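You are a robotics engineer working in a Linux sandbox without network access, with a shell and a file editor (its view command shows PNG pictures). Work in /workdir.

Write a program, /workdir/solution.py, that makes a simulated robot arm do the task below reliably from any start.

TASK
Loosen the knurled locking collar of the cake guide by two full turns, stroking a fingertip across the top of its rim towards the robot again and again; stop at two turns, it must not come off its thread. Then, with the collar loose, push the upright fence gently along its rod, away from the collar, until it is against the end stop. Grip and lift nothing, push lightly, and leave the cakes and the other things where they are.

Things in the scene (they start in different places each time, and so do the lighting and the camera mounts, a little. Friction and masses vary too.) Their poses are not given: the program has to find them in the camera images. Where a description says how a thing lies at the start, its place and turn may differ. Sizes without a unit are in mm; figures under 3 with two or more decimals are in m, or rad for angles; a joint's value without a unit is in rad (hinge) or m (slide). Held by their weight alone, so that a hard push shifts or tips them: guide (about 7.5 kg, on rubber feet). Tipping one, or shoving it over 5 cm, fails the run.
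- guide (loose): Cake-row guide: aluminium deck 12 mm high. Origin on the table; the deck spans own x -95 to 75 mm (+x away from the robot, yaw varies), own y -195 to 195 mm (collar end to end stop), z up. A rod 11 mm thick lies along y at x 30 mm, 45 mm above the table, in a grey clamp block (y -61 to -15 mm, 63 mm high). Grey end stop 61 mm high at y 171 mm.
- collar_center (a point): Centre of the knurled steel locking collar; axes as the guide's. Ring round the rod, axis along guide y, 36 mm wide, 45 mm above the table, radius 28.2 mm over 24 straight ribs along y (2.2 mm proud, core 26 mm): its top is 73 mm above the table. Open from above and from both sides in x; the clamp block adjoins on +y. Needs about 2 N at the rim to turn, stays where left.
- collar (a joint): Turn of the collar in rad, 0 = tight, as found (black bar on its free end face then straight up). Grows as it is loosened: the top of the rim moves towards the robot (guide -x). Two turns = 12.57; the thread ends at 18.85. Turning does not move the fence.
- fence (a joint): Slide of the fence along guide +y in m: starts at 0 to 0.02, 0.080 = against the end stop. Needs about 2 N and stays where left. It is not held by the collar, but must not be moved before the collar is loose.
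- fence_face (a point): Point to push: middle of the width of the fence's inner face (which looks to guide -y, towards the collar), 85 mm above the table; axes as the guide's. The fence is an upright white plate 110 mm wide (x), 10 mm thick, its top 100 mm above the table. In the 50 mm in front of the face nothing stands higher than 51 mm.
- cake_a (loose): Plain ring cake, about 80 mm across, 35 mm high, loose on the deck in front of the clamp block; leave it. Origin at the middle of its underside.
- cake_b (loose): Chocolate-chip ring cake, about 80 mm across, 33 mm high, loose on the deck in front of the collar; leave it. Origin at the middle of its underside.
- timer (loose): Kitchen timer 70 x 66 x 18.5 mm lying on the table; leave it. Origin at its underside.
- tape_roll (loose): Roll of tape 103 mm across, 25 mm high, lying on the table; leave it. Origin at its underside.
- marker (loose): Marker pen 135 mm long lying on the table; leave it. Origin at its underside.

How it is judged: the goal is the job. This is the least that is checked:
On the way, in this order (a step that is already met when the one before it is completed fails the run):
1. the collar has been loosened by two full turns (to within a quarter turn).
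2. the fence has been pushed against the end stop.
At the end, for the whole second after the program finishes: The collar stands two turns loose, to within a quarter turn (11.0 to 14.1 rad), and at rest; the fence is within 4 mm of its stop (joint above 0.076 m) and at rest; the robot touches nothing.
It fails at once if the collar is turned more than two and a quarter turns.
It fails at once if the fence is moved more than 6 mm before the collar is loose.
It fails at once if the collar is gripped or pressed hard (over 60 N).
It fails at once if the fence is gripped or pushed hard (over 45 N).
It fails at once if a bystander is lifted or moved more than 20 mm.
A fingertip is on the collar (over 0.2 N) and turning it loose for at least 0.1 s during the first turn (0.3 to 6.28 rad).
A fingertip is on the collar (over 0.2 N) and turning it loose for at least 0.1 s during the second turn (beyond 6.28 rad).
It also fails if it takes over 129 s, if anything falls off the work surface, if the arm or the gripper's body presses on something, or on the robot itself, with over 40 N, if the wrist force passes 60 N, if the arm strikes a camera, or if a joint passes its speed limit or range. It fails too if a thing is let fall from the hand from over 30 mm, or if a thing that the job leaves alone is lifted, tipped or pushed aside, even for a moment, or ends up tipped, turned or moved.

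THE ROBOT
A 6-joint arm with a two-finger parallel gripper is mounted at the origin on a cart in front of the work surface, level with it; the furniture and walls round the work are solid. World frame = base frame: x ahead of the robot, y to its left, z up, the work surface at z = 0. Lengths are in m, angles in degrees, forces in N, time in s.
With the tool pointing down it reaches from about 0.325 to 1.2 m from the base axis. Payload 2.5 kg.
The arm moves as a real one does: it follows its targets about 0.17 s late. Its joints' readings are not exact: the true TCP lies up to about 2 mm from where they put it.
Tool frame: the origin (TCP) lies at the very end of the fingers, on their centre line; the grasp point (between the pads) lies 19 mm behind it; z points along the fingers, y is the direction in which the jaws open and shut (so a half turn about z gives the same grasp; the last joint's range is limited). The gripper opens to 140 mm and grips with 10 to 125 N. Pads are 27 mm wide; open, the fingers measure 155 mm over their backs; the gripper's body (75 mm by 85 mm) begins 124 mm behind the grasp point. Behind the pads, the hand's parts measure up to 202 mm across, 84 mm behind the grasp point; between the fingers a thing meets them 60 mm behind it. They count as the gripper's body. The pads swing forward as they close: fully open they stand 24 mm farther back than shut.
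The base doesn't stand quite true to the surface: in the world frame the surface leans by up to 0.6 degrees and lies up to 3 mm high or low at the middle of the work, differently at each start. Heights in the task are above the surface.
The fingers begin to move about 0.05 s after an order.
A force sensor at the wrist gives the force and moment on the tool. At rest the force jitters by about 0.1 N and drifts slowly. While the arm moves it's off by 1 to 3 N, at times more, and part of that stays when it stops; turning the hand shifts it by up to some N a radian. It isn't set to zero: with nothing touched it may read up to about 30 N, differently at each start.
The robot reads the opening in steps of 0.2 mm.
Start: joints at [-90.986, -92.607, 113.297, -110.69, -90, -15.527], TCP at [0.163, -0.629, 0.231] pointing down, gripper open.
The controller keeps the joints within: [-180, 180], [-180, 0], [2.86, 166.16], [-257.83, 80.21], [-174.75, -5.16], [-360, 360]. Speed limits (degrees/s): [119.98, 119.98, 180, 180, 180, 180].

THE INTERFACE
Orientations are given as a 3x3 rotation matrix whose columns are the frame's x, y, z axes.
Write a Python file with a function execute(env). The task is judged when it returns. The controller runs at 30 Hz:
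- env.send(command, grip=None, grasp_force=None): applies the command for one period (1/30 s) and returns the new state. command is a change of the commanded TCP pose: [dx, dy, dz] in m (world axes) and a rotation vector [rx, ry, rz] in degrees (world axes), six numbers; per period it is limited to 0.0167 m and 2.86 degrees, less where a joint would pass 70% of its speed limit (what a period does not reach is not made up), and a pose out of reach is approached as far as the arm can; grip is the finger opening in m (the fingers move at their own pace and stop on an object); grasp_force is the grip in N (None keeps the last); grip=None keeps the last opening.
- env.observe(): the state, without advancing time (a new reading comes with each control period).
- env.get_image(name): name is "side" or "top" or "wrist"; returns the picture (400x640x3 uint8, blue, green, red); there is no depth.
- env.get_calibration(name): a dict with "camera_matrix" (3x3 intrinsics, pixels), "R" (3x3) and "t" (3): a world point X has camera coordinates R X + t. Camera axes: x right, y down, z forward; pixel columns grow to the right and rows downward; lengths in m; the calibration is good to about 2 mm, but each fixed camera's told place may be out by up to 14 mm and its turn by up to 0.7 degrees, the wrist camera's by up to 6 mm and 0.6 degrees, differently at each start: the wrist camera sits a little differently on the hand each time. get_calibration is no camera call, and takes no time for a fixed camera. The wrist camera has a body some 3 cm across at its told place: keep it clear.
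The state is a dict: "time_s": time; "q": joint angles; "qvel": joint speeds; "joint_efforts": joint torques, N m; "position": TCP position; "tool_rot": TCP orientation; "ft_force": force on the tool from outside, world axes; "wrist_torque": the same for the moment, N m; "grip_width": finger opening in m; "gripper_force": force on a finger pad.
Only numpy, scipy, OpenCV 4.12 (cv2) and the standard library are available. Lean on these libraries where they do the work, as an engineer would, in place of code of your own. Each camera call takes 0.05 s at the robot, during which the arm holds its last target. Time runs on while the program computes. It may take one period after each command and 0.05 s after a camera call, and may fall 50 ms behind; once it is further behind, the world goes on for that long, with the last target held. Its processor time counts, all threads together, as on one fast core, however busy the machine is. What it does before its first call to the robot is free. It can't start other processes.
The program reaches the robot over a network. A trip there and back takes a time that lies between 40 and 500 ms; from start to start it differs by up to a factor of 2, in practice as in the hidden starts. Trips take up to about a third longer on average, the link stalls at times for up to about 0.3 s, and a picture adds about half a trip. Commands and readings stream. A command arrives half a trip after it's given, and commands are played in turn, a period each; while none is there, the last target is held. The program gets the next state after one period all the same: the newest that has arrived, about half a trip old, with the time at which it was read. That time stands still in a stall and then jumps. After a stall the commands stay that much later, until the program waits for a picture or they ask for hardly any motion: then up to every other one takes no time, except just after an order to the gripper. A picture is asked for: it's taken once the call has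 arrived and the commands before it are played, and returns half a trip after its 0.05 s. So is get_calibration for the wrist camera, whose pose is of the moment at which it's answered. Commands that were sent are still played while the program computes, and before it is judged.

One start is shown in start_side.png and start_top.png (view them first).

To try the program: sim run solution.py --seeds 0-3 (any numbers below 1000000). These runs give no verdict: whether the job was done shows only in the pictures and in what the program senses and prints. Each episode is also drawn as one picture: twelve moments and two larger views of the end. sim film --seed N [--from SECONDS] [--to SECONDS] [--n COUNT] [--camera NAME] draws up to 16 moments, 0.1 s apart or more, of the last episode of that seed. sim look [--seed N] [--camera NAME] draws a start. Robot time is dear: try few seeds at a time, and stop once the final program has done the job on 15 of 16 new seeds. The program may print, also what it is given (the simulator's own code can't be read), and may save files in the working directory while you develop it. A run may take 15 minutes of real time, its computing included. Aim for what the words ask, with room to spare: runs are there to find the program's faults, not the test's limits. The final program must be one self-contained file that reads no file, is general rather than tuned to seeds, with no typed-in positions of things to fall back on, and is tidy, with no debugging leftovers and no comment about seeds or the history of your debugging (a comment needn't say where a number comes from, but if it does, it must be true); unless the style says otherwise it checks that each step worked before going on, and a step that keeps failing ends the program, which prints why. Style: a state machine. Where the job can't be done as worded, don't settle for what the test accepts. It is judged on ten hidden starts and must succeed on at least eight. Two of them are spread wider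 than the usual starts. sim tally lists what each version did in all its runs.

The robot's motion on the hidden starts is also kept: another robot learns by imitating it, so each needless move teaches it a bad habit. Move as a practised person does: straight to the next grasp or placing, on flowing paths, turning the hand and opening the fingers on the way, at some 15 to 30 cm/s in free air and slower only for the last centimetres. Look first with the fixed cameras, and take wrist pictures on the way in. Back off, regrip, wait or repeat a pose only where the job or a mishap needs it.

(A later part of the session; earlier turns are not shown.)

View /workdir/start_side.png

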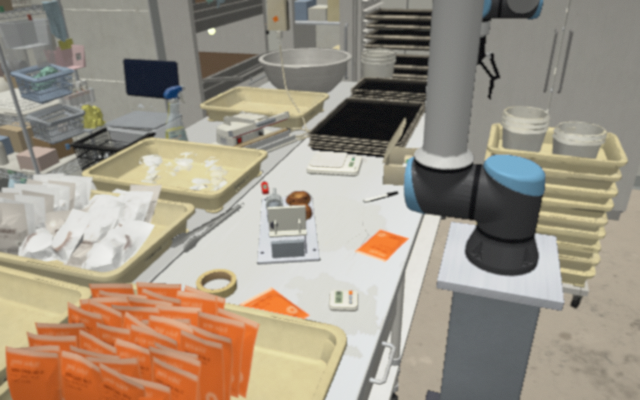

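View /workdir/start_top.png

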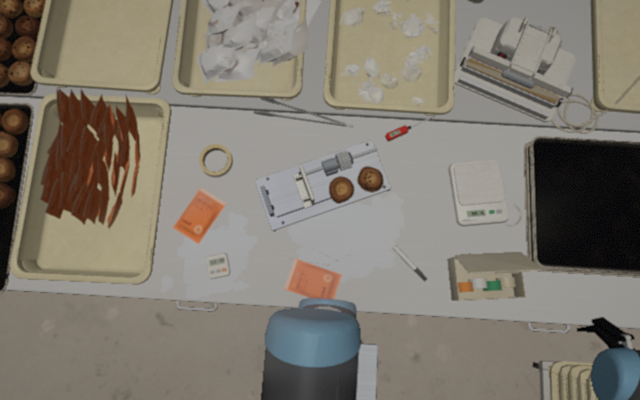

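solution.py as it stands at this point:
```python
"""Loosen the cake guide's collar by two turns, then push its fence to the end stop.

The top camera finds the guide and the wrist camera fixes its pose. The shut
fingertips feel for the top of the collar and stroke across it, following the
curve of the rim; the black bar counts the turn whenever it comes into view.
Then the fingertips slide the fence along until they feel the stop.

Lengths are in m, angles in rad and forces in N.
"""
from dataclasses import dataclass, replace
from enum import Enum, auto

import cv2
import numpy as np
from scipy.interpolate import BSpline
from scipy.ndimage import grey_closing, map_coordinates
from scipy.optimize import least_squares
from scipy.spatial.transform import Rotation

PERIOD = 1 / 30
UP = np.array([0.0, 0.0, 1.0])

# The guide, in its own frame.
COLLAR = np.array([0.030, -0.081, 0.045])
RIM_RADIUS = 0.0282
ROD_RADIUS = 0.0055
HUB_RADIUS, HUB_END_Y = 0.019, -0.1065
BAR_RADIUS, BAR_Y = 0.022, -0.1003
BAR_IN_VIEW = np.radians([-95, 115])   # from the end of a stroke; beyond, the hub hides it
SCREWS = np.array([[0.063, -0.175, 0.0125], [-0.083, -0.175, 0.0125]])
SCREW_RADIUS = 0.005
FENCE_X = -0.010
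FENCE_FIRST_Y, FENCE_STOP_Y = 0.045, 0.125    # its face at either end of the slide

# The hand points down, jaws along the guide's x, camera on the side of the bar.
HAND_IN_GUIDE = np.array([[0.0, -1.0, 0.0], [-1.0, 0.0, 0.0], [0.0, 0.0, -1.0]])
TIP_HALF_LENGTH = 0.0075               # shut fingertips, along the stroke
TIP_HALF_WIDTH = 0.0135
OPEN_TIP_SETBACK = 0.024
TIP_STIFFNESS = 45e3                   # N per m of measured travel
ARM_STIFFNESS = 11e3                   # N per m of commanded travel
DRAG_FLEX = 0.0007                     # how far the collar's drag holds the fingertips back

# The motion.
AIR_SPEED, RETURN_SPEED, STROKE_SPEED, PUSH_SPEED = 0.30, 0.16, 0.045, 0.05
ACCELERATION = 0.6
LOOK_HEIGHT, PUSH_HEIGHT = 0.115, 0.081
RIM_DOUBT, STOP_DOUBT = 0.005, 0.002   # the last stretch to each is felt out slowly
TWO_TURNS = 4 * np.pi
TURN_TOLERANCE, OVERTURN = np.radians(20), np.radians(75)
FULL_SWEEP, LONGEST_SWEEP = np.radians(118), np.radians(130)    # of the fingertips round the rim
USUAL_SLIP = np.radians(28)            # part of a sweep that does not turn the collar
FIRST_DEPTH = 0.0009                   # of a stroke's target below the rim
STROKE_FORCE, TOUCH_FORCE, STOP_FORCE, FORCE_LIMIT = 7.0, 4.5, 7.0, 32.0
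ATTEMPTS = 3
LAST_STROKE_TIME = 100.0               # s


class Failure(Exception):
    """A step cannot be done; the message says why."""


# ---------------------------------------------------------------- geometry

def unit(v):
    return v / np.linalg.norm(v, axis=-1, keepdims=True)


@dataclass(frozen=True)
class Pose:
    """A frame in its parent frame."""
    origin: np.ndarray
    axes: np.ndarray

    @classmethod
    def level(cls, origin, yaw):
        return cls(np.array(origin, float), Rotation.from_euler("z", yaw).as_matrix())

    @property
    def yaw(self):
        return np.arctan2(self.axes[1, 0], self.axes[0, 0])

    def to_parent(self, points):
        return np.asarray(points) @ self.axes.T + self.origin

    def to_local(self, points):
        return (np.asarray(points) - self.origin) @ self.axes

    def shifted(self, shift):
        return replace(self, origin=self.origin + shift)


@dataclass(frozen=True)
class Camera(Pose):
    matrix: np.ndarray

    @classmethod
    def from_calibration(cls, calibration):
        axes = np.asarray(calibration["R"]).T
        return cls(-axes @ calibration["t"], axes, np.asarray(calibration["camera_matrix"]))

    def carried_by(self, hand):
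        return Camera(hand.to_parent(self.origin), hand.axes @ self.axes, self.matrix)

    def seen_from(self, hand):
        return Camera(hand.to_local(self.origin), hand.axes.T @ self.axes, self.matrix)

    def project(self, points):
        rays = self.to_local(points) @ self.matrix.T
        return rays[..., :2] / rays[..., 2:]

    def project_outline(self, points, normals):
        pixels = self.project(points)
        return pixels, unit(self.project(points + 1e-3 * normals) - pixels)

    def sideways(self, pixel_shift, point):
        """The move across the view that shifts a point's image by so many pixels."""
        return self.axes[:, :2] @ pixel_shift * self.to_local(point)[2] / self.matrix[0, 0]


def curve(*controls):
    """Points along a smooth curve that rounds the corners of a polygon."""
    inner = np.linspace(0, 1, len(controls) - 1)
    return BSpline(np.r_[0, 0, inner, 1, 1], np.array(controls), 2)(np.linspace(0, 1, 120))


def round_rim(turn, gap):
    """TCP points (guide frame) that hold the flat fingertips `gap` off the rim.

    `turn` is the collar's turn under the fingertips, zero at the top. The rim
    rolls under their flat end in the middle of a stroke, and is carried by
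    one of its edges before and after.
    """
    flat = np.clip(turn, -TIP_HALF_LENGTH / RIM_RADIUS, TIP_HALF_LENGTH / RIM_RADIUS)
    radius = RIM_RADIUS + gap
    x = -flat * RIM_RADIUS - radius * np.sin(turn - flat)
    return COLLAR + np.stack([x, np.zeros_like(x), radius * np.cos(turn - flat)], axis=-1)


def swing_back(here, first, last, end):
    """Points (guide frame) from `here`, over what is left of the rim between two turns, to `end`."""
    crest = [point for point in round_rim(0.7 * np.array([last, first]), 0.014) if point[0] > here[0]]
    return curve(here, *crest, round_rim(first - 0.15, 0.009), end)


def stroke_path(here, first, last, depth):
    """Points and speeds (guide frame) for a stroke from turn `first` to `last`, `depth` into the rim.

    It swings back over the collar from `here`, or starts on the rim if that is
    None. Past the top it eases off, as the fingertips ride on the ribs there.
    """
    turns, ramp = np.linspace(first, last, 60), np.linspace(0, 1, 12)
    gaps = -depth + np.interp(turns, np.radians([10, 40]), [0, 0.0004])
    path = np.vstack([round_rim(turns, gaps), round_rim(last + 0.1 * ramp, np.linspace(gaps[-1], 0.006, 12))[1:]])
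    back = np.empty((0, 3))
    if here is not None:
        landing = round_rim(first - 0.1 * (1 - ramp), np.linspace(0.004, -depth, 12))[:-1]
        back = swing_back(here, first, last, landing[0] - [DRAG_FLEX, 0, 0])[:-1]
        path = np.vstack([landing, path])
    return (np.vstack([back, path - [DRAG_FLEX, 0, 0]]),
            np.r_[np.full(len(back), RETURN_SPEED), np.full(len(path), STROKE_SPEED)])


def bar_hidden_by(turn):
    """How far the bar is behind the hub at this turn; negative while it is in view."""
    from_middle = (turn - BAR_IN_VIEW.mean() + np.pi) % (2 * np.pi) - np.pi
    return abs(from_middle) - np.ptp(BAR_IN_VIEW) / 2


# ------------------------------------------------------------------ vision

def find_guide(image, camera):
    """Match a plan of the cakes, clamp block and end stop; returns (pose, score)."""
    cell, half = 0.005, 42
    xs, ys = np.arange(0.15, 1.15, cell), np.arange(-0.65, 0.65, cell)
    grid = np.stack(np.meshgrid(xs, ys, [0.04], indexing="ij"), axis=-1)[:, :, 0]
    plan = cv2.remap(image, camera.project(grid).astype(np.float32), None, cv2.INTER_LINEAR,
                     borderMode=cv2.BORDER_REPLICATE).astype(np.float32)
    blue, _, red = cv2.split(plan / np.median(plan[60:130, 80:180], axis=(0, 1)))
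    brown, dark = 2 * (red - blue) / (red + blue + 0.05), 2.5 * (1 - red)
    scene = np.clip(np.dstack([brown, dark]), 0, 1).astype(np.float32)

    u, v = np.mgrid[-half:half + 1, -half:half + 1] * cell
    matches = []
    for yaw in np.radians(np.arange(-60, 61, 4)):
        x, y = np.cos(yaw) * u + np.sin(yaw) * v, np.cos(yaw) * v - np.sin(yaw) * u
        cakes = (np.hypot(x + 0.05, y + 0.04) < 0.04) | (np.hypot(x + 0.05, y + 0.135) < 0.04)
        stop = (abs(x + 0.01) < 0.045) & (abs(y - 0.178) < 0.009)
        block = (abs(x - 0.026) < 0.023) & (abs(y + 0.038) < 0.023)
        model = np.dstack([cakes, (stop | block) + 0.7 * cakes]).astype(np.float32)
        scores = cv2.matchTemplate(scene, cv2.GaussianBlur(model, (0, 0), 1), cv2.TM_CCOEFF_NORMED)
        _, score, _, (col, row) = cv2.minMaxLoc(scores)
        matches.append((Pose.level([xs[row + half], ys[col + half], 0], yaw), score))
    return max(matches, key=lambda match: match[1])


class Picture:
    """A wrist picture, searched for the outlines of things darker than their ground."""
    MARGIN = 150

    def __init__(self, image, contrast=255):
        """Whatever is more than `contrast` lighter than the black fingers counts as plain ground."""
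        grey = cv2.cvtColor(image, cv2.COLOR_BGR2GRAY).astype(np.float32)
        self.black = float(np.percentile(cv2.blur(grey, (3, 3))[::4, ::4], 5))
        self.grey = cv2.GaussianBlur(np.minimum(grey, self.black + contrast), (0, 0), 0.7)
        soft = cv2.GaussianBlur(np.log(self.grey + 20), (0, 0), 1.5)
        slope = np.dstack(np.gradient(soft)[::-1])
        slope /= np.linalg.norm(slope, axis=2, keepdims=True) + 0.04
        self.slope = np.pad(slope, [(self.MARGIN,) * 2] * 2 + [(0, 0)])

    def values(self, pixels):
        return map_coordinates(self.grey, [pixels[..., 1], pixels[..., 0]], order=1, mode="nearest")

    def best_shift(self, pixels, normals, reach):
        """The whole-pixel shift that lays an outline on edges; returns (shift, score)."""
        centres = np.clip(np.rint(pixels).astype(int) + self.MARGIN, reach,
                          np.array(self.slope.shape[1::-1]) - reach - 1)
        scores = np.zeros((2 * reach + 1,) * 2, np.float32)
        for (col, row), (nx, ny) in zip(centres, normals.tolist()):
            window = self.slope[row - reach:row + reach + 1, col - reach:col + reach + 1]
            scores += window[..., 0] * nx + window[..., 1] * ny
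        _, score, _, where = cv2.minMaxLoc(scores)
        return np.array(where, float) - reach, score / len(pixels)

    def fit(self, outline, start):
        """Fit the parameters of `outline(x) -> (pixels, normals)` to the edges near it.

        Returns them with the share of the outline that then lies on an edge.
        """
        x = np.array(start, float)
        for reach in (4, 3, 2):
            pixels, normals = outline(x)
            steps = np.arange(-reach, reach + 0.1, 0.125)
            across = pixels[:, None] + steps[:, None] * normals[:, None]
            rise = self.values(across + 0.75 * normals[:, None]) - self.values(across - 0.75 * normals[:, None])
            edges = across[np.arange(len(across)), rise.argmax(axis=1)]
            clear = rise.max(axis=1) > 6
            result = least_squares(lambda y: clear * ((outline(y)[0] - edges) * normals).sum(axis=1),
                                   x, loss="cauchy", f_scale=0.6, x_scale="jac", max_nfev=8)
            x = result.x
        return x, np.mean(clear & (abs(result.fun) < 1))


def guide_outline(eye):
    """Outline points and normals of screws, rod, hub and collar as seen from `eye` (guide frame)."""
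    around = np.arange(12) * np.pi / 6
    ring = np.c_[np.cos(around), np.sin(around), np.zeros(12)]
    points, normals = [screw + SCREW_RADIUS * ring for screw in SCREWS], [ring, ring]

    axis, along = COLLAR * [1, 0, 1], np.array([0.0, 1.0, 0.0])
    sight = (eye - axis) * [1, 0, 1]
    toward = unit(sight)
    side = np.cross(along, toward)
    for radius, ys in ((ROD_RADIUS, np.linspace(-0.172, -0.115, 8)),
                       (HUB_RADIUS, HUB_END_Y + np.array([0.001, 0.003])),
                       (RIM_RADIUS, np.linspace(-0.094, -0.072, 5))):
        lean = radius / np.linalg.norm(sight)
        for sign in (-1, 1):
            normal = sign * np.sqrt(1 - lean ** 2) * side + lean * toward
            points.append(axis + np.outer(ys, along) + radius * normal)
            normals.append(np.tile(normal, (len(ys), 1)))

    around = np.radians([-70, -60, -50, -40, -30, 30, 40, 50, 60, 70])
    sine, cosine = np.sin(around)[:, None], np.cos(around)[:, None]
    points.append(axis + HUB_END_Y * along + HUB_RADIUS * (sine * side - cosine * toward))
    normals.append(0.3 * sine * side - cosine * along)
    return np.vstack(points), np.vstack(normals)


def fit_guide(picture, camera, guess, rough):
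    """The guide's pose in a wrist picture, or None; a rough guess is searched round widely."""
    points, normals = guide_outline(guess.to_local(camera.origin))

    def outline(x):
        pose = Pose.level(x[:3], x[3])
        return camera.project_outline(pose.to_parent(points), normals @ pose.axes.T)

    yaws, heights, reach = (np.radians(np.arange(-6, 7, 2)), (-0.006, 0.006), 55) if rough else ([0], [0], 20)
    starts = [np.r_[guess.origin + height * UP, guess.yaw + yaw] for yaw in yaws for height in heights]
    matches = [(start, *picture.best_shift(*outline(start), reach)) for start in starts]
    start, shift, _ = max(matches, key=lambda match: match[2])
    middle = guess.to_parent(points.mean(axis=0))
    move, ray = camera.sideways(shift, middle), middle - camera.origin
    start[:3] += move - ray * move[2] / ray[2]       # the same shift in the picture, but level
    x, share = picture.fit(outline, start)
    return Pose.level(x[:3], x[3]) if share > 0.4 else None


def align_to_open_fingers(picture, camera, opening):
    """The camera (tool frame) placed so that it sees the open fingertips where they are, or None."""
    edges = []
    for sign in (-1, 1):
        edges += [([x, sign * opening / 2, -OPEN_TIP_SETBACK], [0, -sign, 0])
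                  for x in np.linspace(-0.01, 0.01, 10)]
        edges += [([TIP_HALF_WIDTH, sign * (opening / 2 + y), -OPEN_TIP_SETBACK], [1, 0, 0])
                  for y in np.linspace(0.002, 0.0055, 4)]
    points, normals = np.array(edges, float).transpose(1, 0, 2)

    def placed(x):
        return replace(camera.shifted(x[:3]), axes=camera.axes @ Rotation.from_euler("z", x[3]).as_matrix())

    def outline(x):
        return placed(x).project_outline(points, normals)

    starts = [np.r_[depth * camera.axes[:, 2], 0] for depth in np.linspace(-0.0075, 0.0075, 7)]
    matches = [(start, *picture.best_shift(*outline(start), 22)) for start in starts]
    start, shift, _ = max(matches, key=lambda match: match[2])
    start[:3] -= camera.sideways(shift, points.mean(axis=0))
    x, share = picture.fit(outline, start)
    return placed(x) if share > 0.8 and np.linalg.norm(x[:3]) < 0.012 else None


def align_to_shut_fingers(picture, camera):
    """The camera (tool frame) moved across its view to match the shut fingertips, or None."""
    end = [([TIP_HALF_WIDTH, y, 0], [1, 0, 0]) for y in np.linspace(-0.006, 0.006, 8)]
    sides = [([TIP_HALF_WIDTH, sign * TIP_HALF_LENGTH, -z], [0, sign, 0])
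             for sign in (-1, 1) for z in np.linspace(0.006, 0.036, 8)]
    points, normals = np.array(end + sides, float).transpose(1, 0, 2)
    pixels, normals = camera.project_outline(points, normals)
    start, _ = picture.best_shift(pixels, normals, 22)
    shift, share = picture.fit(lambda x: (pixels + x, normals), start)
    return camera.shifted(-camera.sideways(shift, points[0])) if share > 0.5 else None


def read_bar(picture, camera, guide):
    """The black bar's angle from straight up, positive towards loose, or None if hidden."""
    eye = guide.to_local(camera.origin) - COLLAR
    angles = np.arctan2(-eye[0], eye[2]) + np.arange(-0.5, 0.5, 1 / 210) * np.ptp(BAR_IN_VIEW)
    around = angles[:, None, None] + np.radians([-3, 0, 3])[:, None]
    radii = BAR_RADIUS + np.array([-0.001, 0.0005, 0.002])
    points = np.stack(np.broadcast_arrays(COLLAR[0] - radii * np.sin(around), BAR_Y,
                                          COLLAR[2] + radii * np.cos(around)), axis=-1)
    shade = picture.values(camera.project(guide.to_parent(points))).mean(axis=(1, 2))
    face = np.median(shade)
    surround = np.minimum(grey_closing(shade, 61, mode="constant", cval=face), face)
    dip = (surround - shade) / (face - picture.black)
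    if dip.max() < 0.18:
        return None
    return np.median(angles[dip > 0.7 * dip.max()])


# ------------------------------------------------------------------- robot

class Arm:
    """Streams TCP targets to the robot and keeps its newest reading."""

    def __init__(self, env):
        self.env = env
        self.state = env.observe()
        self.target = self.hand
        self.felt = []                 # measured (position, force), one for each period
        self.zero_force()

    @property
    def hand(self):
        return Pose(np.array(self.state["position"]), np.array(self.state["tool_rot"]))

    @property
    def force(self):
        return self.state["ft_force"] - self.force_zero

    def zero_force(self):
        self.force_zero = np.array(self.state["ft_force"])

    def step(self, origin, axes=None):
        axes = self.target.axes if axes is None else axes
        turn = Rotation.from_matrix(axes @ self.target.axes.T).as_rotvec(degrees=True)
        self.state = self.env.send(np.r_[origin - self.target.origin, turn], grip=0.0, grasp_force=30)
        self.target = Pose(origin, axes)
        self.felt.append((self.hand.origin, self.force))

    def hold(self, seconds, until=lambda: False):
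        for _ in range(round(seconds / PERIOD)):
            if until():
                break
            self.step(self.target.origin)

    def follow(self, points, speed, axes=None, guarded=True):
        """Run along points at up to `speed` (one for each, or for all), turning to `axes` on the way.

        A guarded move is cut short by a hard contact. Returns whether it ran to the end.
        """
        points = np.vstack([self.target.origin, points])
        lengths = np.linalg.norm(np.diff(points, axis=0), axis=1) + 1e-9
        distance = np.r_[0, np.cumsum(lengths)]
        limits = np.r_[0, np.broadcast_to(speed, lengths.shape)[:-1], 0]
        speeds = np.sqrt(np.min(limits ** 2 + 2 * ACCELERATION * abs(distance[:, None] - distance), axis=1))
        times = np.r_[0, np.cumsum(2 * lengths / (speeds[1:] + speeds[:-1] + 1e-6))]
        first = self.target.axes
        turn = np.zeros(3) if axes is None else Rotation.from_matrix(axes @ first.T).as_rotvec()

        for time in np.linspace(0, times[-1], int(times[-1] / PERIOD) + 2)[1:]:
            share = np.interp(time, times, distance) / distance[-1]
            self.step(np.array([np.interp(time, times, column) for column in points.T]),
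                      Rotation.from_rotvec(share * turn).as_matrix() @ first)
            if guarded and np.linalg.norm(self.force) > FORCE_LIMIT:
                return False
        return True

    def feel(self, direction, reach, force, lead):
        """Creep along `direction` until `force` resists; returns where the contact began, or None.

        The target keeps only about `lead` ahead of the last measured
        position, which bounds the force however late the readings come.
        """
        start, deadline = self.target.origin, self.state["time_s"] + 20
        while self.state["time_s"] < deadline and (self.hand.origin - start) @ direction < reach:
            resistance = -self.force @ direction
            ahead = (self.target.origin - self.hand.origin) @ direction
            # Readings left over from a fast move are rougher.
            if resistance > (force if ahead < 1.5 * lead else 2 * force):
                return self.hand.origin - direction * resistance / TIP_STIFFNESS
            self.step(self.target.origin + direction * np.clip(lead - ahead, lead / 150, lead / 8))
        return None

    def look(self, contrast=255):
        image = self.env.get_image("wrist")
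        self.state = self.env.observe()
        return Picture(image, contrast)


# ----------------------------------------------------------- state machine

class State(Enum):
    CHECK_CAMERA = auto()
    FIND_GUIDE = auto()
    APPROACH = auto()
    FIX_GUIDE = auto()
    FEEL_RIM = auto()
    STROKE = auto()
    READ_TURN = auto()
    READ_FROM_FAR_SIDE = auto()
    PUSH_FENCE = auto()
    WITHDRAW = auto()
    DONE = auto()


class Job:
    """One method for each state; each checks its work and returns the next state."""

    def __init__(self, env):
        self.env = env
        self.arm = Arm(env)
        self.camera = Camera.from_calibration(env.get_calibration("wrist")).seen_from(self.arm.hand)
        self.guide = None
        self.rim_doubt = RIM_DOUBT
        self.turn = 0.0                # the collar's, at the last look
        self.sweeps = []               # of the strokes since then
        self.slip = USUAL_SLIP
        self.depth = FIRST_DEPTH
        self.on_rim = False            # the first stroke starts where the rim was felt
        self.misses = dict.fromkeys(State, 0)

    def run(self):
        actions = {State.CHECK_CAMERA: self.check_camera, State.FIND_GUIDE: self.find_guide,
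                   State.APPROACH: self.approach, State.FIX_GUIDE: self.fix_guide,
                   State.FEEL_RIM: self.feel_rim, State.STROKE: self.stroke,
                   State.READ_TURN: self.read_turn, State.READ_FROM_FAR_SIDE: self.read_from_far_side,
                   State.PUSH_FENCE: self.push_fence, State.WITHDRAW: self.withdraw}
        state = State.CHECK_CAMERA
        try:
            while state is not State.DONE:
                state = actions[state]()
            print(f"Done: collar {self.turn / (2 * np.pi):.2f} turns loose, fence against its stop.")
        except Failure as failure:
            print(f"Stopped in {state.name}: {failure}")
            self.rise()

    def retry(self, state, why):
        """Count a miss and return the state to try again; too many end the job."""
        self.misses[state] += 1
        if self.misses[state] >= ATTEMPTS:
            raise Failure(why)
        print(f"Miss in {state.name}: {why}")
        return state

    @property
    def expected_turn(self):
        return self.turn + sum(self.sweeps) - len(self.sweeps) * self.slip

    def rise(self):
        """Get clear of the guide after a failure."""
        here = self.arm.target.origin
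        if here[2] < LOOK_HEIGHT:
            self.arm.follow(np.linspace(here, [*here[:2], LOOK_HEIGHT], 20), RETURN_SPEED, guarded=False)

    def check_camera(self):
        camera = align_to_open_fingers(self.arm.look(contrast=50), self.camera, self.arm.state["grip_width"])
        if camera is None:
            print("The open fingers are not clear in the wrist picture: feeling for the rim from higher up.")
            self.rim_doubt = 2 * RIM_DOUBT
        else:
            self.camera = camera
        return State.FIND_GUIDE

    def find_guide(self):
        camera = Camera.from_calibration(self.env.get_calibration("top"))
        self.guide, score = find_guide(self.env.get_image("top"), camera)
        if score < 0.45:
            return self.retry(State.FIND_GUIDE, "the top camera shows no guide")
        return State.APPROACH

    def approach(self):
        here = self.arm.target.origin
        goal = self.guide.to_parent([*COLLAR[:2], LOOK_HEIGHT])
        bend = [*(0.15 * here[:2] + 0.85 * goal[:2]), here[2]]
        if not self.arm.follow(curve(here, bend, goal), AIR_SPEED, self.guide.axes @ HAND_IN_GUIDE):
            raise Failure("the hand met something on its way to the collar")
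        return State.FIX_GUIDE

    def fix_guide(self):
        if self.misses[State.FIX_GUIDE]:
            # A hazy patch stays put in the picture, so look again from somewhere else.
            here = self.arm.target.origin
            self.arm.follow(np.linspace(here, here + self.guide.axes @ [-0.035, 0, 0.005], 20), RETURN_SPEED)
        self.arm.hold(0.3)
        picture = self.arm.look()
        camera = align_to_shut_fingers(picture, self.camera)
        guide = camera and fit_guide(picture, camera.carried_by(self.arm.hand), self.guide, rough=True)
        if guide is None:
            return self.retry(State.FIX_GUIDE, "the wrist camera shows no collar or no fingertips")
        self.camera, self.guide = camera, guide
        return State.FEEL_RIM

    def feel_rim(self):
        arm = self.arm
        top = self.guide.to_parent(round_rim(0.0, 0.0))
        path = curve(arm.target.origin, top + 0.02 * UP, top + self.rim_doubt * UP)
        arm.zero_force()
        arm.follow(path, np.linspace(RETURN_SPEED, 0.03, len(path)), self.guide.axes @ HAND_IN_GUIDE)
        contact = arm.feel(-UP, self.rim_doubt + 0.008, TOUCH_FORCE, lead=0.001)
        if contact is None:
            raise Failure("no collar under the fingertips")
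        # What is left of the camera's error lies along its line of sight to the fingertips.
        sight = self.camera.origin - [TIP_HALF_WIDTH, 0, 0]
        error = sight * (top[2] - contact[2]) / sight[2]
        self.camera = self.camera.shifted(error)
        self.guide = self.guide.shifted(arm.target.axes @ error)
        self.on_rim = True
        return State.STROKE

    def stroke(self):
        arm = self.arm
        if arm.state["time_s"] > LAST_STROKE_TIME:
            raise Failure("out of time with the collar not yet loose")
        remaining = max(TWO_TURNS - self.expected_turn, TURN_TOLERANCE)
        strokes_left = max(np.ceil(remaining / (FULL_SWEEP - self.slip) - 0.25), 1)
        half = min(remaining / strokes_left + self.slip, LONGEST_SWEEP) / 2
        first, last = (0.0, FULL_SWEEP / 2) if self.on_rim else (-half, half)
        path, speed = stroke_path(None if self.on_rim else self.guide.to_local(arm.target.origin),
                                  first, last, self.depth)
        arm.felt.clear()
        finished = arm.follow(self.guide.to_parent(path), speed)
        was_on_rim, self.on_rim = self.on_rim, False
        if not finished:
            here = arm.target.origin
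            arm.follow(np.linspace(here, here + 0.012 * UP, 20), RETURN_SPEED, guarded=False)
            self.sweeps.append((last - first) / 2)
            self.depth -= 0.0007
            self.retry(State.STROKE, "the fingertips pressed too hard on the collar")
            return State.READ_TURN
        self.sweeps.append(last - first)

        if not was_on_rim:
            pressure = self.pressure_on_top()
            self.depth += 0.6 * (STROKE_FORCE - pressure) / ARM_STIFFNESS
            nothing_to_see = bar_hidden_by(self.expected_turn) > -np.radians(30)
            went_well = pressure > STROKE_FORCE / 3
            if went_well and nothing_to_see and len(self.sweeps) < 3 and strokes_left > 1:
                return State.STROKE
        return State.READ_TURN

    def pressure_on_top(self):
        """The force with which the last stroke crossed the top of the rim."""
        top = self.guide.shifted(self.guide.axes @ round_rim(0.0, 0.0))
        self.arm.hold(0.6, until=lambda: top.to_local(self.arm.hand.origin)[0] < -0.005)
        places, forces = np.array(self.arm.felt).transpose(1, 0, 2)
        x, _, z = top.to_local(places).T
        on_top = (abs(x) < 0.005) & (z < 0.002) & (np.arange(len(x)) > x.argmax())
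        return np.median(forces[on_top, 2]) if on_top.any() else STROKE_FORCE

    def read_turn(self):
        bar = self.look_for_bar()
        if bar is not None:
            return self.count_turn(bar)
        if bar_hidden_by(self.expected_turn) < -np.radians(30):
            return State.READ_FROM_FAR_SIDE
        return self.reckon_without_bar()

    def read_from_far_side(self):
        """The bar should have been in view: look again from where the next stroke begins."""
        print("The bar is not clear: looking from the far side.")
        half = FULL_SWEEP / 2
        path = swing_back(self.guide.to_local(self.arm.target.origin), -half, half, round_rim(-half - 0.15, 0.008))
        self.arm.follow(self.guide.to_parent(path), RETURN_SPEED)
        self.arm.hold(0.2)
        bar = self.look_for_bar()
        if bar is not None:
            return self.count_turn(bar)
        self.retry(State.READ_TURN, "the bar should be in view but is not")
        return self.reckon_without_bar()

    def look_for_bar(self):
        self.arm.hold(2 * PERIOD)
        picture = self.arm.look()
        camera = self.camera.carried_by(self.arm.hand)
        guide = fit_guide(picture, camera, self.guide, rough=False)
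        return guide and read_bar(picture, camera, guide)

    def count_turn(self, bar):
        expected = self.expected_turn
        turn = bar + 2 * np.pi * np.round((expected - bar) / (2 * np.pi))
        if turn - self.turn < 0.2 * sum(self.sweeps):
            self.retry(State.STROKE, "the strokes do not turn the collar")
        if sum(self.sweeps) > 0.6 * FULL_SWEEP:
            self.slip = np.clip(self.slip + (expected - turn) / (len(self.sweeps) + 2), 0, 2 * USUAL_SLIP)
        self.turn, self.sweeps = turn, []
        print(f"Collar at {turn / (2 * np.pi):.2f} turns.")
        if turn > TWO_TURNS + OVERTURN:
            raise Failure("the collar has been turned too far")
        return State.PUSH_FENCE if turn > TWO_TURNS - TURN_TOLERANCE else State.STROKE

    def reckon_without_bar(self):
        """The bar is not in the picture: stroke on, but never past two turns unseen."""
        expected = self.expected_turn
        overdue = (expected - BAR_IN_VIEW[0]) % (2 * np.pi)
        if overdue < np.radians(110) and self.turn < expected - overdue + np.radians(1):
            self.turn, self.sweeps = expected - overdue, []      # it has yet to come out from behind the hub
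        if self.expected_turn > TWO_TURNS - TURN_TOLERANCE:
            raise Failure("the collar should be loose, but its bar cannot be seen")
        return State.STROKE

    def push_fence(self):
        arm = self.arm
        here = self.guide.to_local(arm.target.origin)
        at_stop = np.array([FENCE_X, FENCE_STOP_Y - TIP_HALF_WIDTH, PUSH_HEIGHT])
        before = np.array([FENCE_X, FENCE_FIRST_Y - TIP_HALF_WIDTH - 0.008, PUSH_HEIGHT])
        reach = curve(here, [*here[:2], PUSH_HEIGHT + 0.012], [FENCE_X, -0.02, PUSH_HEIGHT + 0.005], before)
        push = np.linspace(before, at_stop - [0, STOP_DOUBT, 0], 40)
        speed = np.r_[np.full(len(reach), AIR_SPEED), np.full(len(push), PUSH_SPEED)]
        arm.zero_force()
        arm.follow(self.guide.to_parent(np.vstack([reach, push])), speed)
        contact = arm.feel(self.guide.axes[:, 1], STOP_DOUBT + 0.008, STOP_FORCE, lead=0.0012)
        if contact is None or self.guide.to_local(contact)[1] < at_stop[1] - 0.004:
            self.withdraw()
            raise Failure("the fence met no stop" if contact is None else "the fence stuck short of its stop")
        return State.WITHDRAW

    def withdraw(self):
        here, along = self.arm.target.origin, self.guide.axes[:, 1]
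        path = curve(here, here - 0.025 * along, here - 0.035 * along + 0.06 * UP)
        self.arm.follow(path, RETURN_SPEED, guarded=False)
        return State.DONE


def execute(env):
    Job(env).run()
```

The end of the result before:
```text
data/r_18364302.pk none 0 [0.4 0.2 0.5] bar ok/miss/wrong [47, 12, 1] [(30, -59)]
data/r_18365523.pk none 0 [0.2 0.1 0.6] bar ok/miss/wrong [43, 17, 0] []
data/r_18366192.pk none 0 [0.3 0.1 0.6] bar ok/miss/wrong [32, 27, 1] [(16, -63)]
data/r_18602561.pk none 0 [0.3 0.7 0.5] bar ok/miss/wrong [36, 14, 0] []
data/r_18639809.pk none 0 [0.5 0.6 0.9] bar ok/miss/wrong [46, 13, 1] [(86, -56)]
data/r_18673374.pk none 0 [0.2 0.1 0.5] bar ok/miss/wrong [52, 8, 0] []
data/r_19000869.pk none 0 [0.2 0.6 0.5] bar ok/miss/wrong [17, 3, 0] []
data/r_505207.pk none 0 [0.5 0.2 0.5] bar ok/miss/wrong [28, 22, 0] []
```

```bash
cd /workdir; cat > ed.py <<'E'
s=open('solution.py').read()
def rep(a,b):
    global s
    assert s.count(a)==1,a
    s=s.replace(a,b)
i=s.index("    def read_turn(self):");j=s.index("    def read_from_far_side")
s=s[:i]+'''    def read_turn(self):
        turn = self.look_at_turn()
        if turn is None and bar_hidden_by(self.expected_turn) > -np.radians(30):
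            return self.reckon_without_bar()
        if turn is None or abs(turn - self.expected_turn) > np.radians(25 + 12 * len(self.sweeps)):
            return State.READ_FROM_FAR_SIDE
        return self.count_turn(turn)

'''+s[j:]
rep('''        bar = self.look_for_bar()
        if bar is not None:
            return self.count_turn(bar)
''','''        turn = self.look_at_turn()
        if turn is not None:
            return self.count_turn(turn)
''')
rep("The bar should have been in view: look","The bar is missing or not where it should be: look")
rep("    def look_for_bar(self):\n",'    def look_at_turn(self):\n        """The turn that the bar shows, whole turns counted from the strokes made, or None."""\n')
rep('''        return guide and read_bar(picture, camera, guide)

    def count_turn(self, bar):
        expected = self.expected_turn
        turn = bar + 2 * np.pi * np.round((expected - bar) / (2 * np.pi))
''','''        bar = guide and read_bar(picture, camera, guide)
        if bar is None:
            return None
        return bar + 2 * np.pi * np.round((self.expected_turn - bar) / (2 * np.pi))

    def count_turn(self, turn):
''')
rep("            self.slip = np.clip(self.slip + (expected - turn) / (len(self.sweeps) + 2), 0, 2 * USUAL_SLIP)","            shortfall = self.expected_turn - turn\n            self.slip = np.clip(self.slip + shortfall / (len(self.sweeps) + 2), 0, 2 * USUAL_SLIP)")
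open('solution.py','w').write(s)
E
python3 ed.py; cat solution.py dbg_tail.py > dbg.py; cat solution.py > dbg2.py; cat >> dbg2.py <<'E'
_rb,_fg,_n=read_bar,fit_guide,[0]
def read_bar(p,c,g): return _rb(p,c,g) if g.to_local(c.origin)[0]>.03 else None
def fit_guide(p,c,g,rough):
    _n[0]+=1
    return None if _n[0]==1 else _fg(p,c,g,rough)
E
cat dbg_tail.py >> dbg2.py; (sim run dbg.py --seeds 2000; sim run dbg2.py --seeds 5) | tee out.txt; F=$(grep -o '/workdir/data/r_.*pk' out.txt); python3 ana.py $F | grep -E 'feel|push'
```

View /workdir/m.png

```text
seed 2000: ran (37.98 s, 0.09 s of it while the program computed)
  peaks (forces smoothed over 0.04 s; joint_speed as a share of its limit): {'wrist_N': 16.86, 'joint_speed': 0.28}
  printed:
    The bar is not clear: looking from the far side.
    Collar at 0.12 turns.
    Collar at 0.88 turns.
    The bar is not clear: looking from the far side.
    Collar at 1.09 turns.
    Collar at 1.83 turns.
    Collar at 1.99 turns.
    Done: collar 1.99 turns loose, fence against its stop.
    /workdir/data/r_19172812.pk
seed 2000 drawn, picture: /workdir/pics/film_25_2000.png
1 run
seed 5: ran (40.87 s, 0.12 s of it while the program computed)
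  peaks (forces smoothed over 0.04 s; joint_speed as a share of its limit): {'wrist_N': 17.28, 'joint_speed': 0.29}
  printed:
    Miss in FIX_GUIDE: the wrist camera shows no collar or no fingertips
    The bar is not clear: looking from the far side.
    Collar at 0.12 turns.
    The bar is not clear: looking from the far side.
    Collar at 0.82 turns.
    The bar is not clear: looking from the far side.
    Collar at 1.03 turns.
    The bar is not clear: looking from the far side.
    Collar at 1.95 turns.
    Done: collar 1.95 turns loose, fence against its stop.
    /workdir/data/r_19209842.pk
seed 5 drawn, picture: /workdir/pics/film_26_5.png
1 run
feel_rim    t=8.4 [606.5  52.6   1.7] -4.9 [0.9 1.2 3.3] turn 0 st 28 dep 0.90 end [ 30.  -81.2  73.1] [1.9 1.3 5.2]
push_fence  t=35.5 [606.5  52.6   1.7] -4.9 [0.9 1.2 3.3] turn 717 st 22 dep 1.00 end [ -9.9 112.2  81. ] [ 2.3  9.6 10.2]
feel_rim    t=8.6 [529.7   6.   -2.7] 2.8 [-2.2 -1.1 -2.7] turn 0 st 28 dep 0.90 end [ 30.1 -80.6  73.1] [1.5 1.3 4.4]
push_fence  t=38.4 [529.7   6.   -2.7] 2.8 [-2.2 -1.1 -2.7] turn 702 st 38 dep 0.85 end [ -9.8 111.4  81.2] [2.6 6.5 3.5]
```

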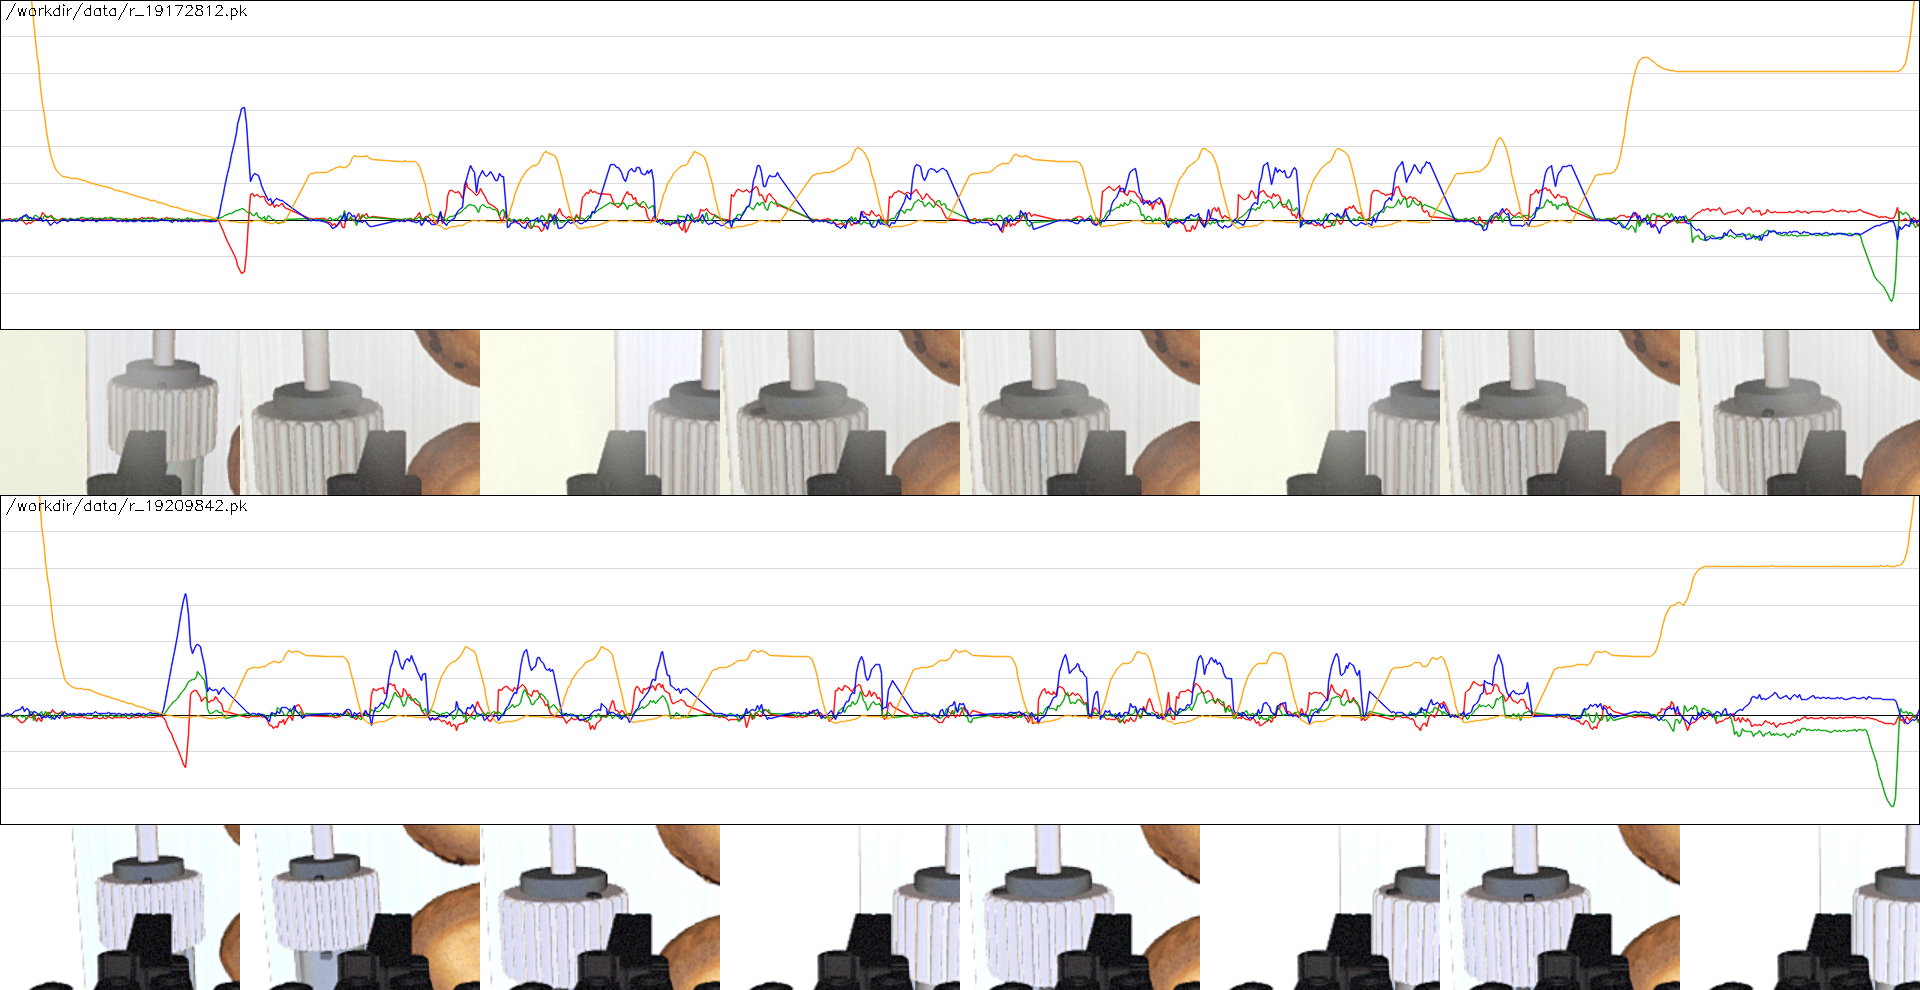

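```bash
cd /workdir; md5sum solution.py; fmt(){ grep -v drawn | tr '\n' ' ' | sed 's/seed /\nseed /g;s/Collar at//g;s/ turns\.//g;s/(forces[^)]*)//g;s/  */ /g'; }; sim run solution.py --seeds 3000-3007 | tee b1.txt | fmt; if [ $(grep -c Done: b1.txt) -eq 8 ]; then sim run solution.py --seeds 3008-3015 | tee b2.txt | fmt; fi
```

```text
2618eac36811d100e620e6924e6b40c2  solution.py

seed 3000: ran (37.66 s, 0.09 s of it while the program computed) peaks : {'wrist_N': 19.56, 'joint_speed': 0.28} printed: 0.12 0.87 1.09 1.79 1.98 Done: collar 1.98 turns loose, fence against its stop. 
seed 3001: ran (37.9 s, 0.08 s of it while the program computed) peaks : {'wrist_N': 16.29, 'joint_speed': 0.26} printed: 0.12 0.81 1.07 1.81 2.00 Done: collar 2.00 turns loose, fence against its stop. 
seed 3002: ran (35.24 s, 0.1 s of it while the program computed) peaks : {'wrist_N': 16.11, 'joint_speed': 0.27} printed: 0.13 0.83 1.07 1.82 2.00 Done: collar 2.00 turns loose, fence against its stop. 
seed 3003: ran (35.17 s, 0.09 s of it while the program computed) peaks : {'wrist_N': 16.46, 'joint_speed': 0.27} printed: 0.13 0.83 1.04 1.75 1.97 Done: collar 1.97 turns loose, fence against its stop. 
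seed 3004: ran (35.7 s, 0.08 s of it while the program computed) peaks : {'wrist_N': 16.12, 'joint_speed': 0.29} printed: 0.13 0.87 1.10 1.79 1.98 Done: collar 1.98 turns loose, fence against its stop. 
seed 3005: ran (37.66 s, 0.09 s of it while the program computed) peaks : {'wrist_N': 18.36, 'joint_speed': 0.28} printed: 0.12 0.86 1.07 1.78 1.99 Done: collar 1.99 turns loose, fence against its stop. 
seed 3006: ran (34.42 s, 0.09 s of it while the program computed) peaks : {'wrist_N': 16.95, 'joint_speed': 0.27} printed: 0.12 0.86 1.11 1.78 2.01 Done: collar 2.01 turns loose, fence against its stop. 
seed 3007: ran (35.83 s, 0.09 s of it while the program computed) peaks : {'wrist_N': 16.41, 'joint_speed': 0.28} printed: 0.12 0.84 1.07 1.83 2.00 Done: collar 2.00 turns loose, fence against its stop. 8 run 
seed 3008: ran (40.73 s, 0.11 s of it while the program computed) peaks : {'wrist_N': 20.29, 'joint_speed': 0.29} printed: 0.10 0.74 0.96 1.16 1.80 2.01 Done: collar 2.01 turns loose, fence against its stop. 
seed 3009: ran (38.29 s, 0.09 s of it while the program computed) peaks : {'wrist_N': 21.22, 'joint_speed': 0.28} printed: 0.12 0.86 1.10 1.76 2.03 Done: collar 2.03 turns loose, fence against its stop. 
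seed 3010: ran (35.28 s, 0.09 s of it while the program computed) peaks : {'wrist_N': 16.03, 'joint_speed': 0.27} printed: 0.12 0.87 1.10 1.82 2.00 Done: collar 2.00 turns loose, fence against its stop. 
seed 3011: ran (38.71 s, 0.09 s of it while the program computed) peaks : {'wrist_N': 17.47, 'joint_speed': 0.28} printed: 0.13 0.81 1.02 1.91 2.04 Done: collar 2.04 turns loose, fence against its stop. 
seed 3012: ran (38.59 s, 0.08 s of it while the program computed) peaks : {'wrist_N': 19.14, 'joint_speed': 0.28} printed: 0.13 0.80 1.01 1.74 1.98 Done: collar 1.98 turns loose, fence against its stop. 
seed 3013: ran (37.27 s, 0.08 s of it while the program computed) peaks : {'wrist_N': 19.24, 'joint_speed': 0.33} printed: 0.13 0.83 1.07 1.83 2.00 Done: collar 2.00 turns loose, fence against its stop. 
seed 3014: ran (35.31 s, 0.1 s of it while the program computed) peaks : {'wrist_N': 15.25, 'joint_speed': 0.25} printed: 0.13 0.87 1.10 1.79 2.01 Done: collar 2.01 turns loose, fence against its stop. 
seed 3015: ran (37.14 s, 0.09 s of it while the program computed) peaks : {'wrist_N': 15.97, 'joint_speed': 0.26} printed: 0.13 0.82 1.07 1.82 2.00 Done: collar 2.00 turns loose, fence against its stop. 8 run
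```

```bash
cd /workdir; python3 - <<'E'
import cv2,re,numpy as np
fs=re.findall(r'picture: (\S+)',open('b1.txt').read()+open('b2.txt').read())
ims=[cv2.resize(cv2.imread(f)[675:,:],(660,255),interpolation=cv2.INTER_AREA) for f in fs];ims+=[ims[0]*0]*2
cv2.imwrite('m.png',np.vstack([np.hstack(ims[i*3:i*3+3]) for i in range(6)]))
E
sim film --seed 3009 --camera side --from 30 --to 38.2 --n 6; sim tally; python3 -m pyflakes solution.py 2>&1 | head; awk 'length>120' solution.py; md5sum solution.py
```

View /workdir/m.png

View /workdir/pics/part_0_3009.png

```text
picture: /workdir/pics/part_1_3009.png
version 1, probe.py: 1 runs, on seeds 0; peak wrist force 0 N, highest fall 0 mm, largest shift of a thing to be left alone 0 mm
version 2, ex1.py: 1 runs, on seeds 0; peak wrist force 29 N, highest fall 0 mm, largest shift of a thing to be left alone 0 mm
version 3, dbg.py: 1 runs, on seeds 1; peak wrist force 21 N, highest fall 0 mm, largest shift of a thing to be left alone 0 mm
version 4, dbg.py: 3 runs, on seeds 2-4; peak wrist force 18 N, highest fall 0 mm, largest shift of a thing to be left alone 0 mm
version 5, dbg.py: 3 runs, on seeds 36,50,71; peak wrist force 20 N, highest fall 0 mm, largest shift of a thing to be left alone 0 mm
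version 6, solution.py: 6 runs, on seeds 1000-1005; peak wrist force 19 N, highest fall 0 mm, largest shift of a thing to be left alone 0 mm
version 7, solution.py: 8 runs, on seeds 2000-2007; peak wrist force 18 N, highest fall 0 mm, largest shift of a thing to be left alone 0 mm
version 8, dbg.py: 1 runs, on seeds 2000; peak wrist force 17 N, highest fall 0 mm, largest shift of a thing to be left alone 0 mm
version 9, dbg.py: 1 runs, on seeds 2000; peak wrist force 17 N, highest fall 0 mm, largest shift of a thing to be left alone 0 mm
version 10, dbg2.py: 1 runs, on seeds 5; peak wrist force 17 N, highest fall 0 mm, largest shift of a thing to be left alone 0 mm
version 11, solution.py as it stands: 16 runs, on seeds 3000-3015; peak wrist force 21 N, highest fall 0 mm, largest shift of a thing to be left alone 0 mm
2618eac36811d100e620e6924e6b40c2  solution.py
```

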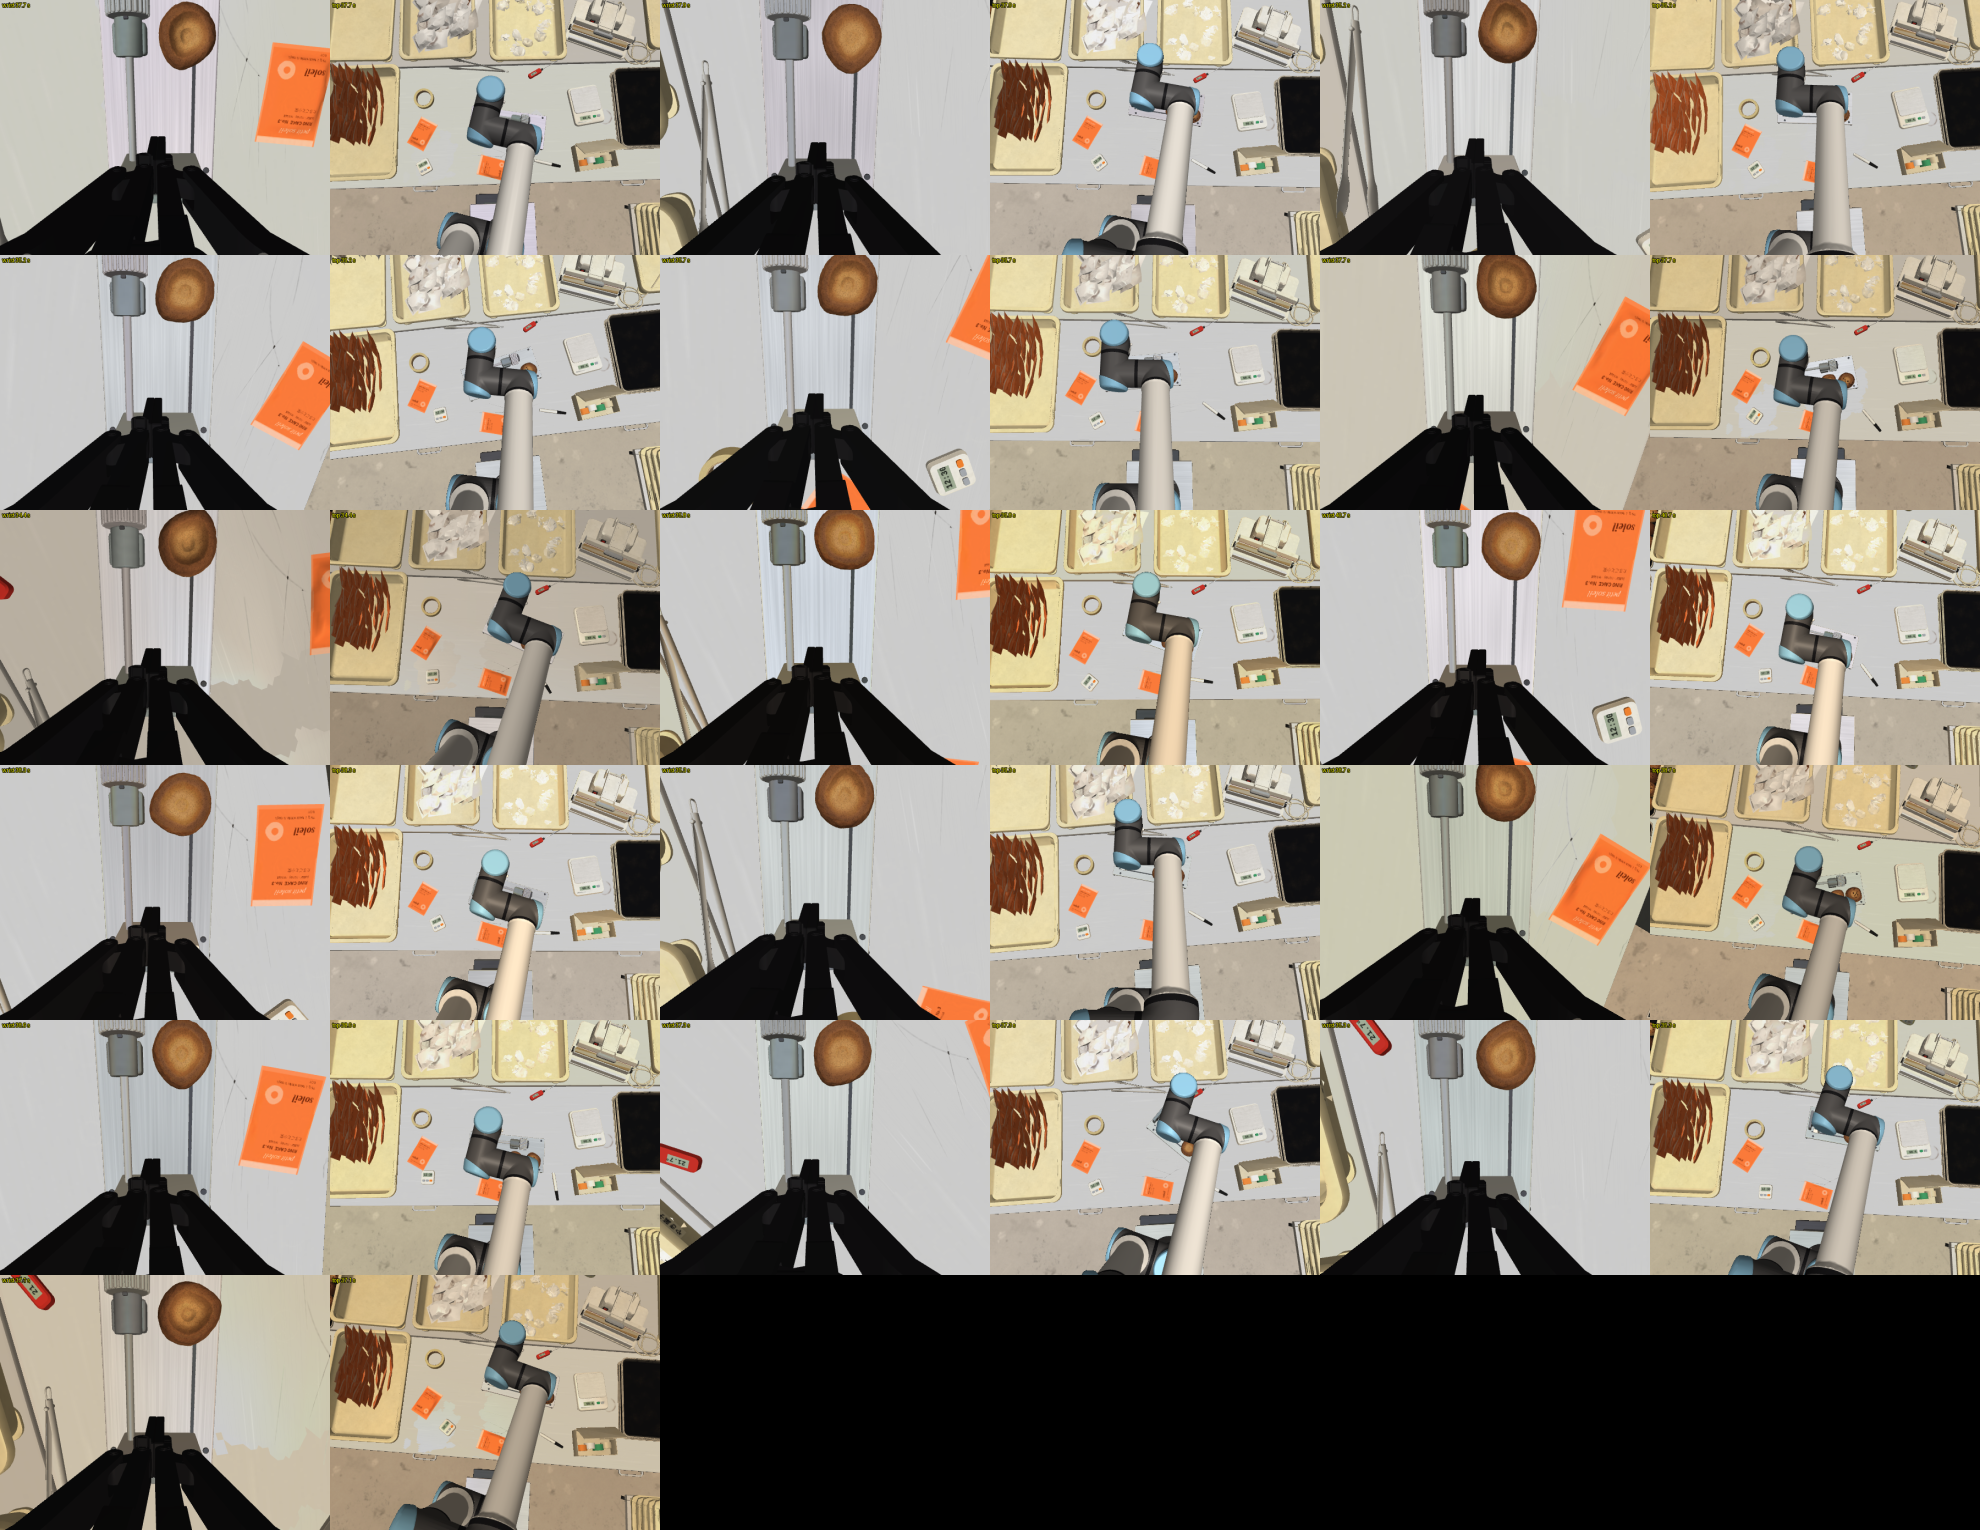

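```text
The path /workdir/pics/part_0_3009.png does not exist. Please provide a valid path.
```

View /workdir/pics/part_1_3009.png

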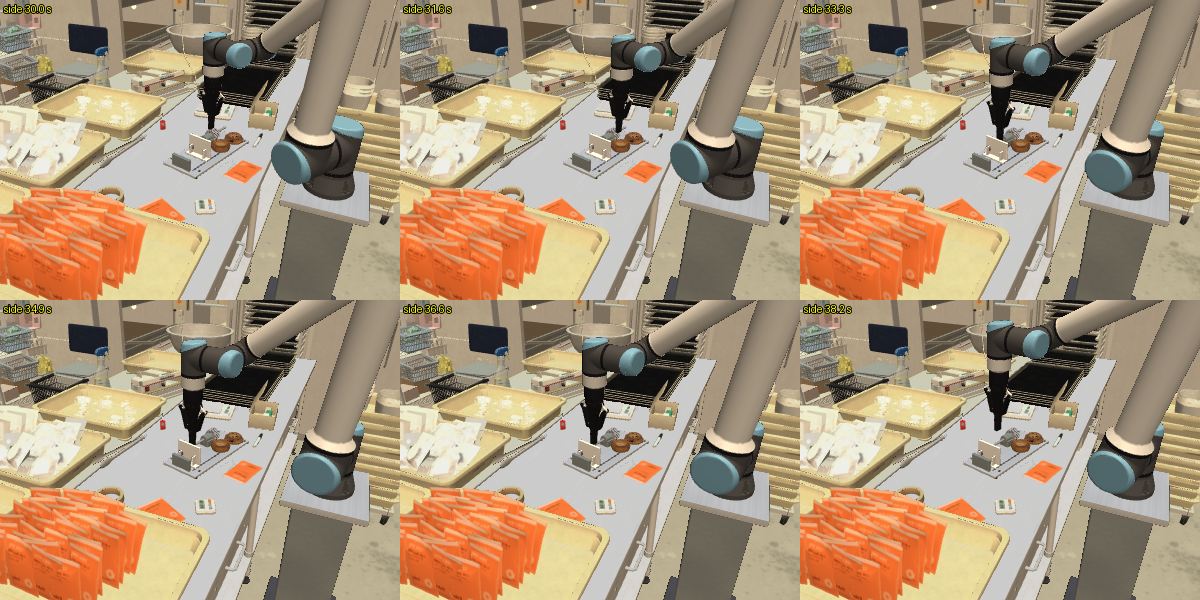

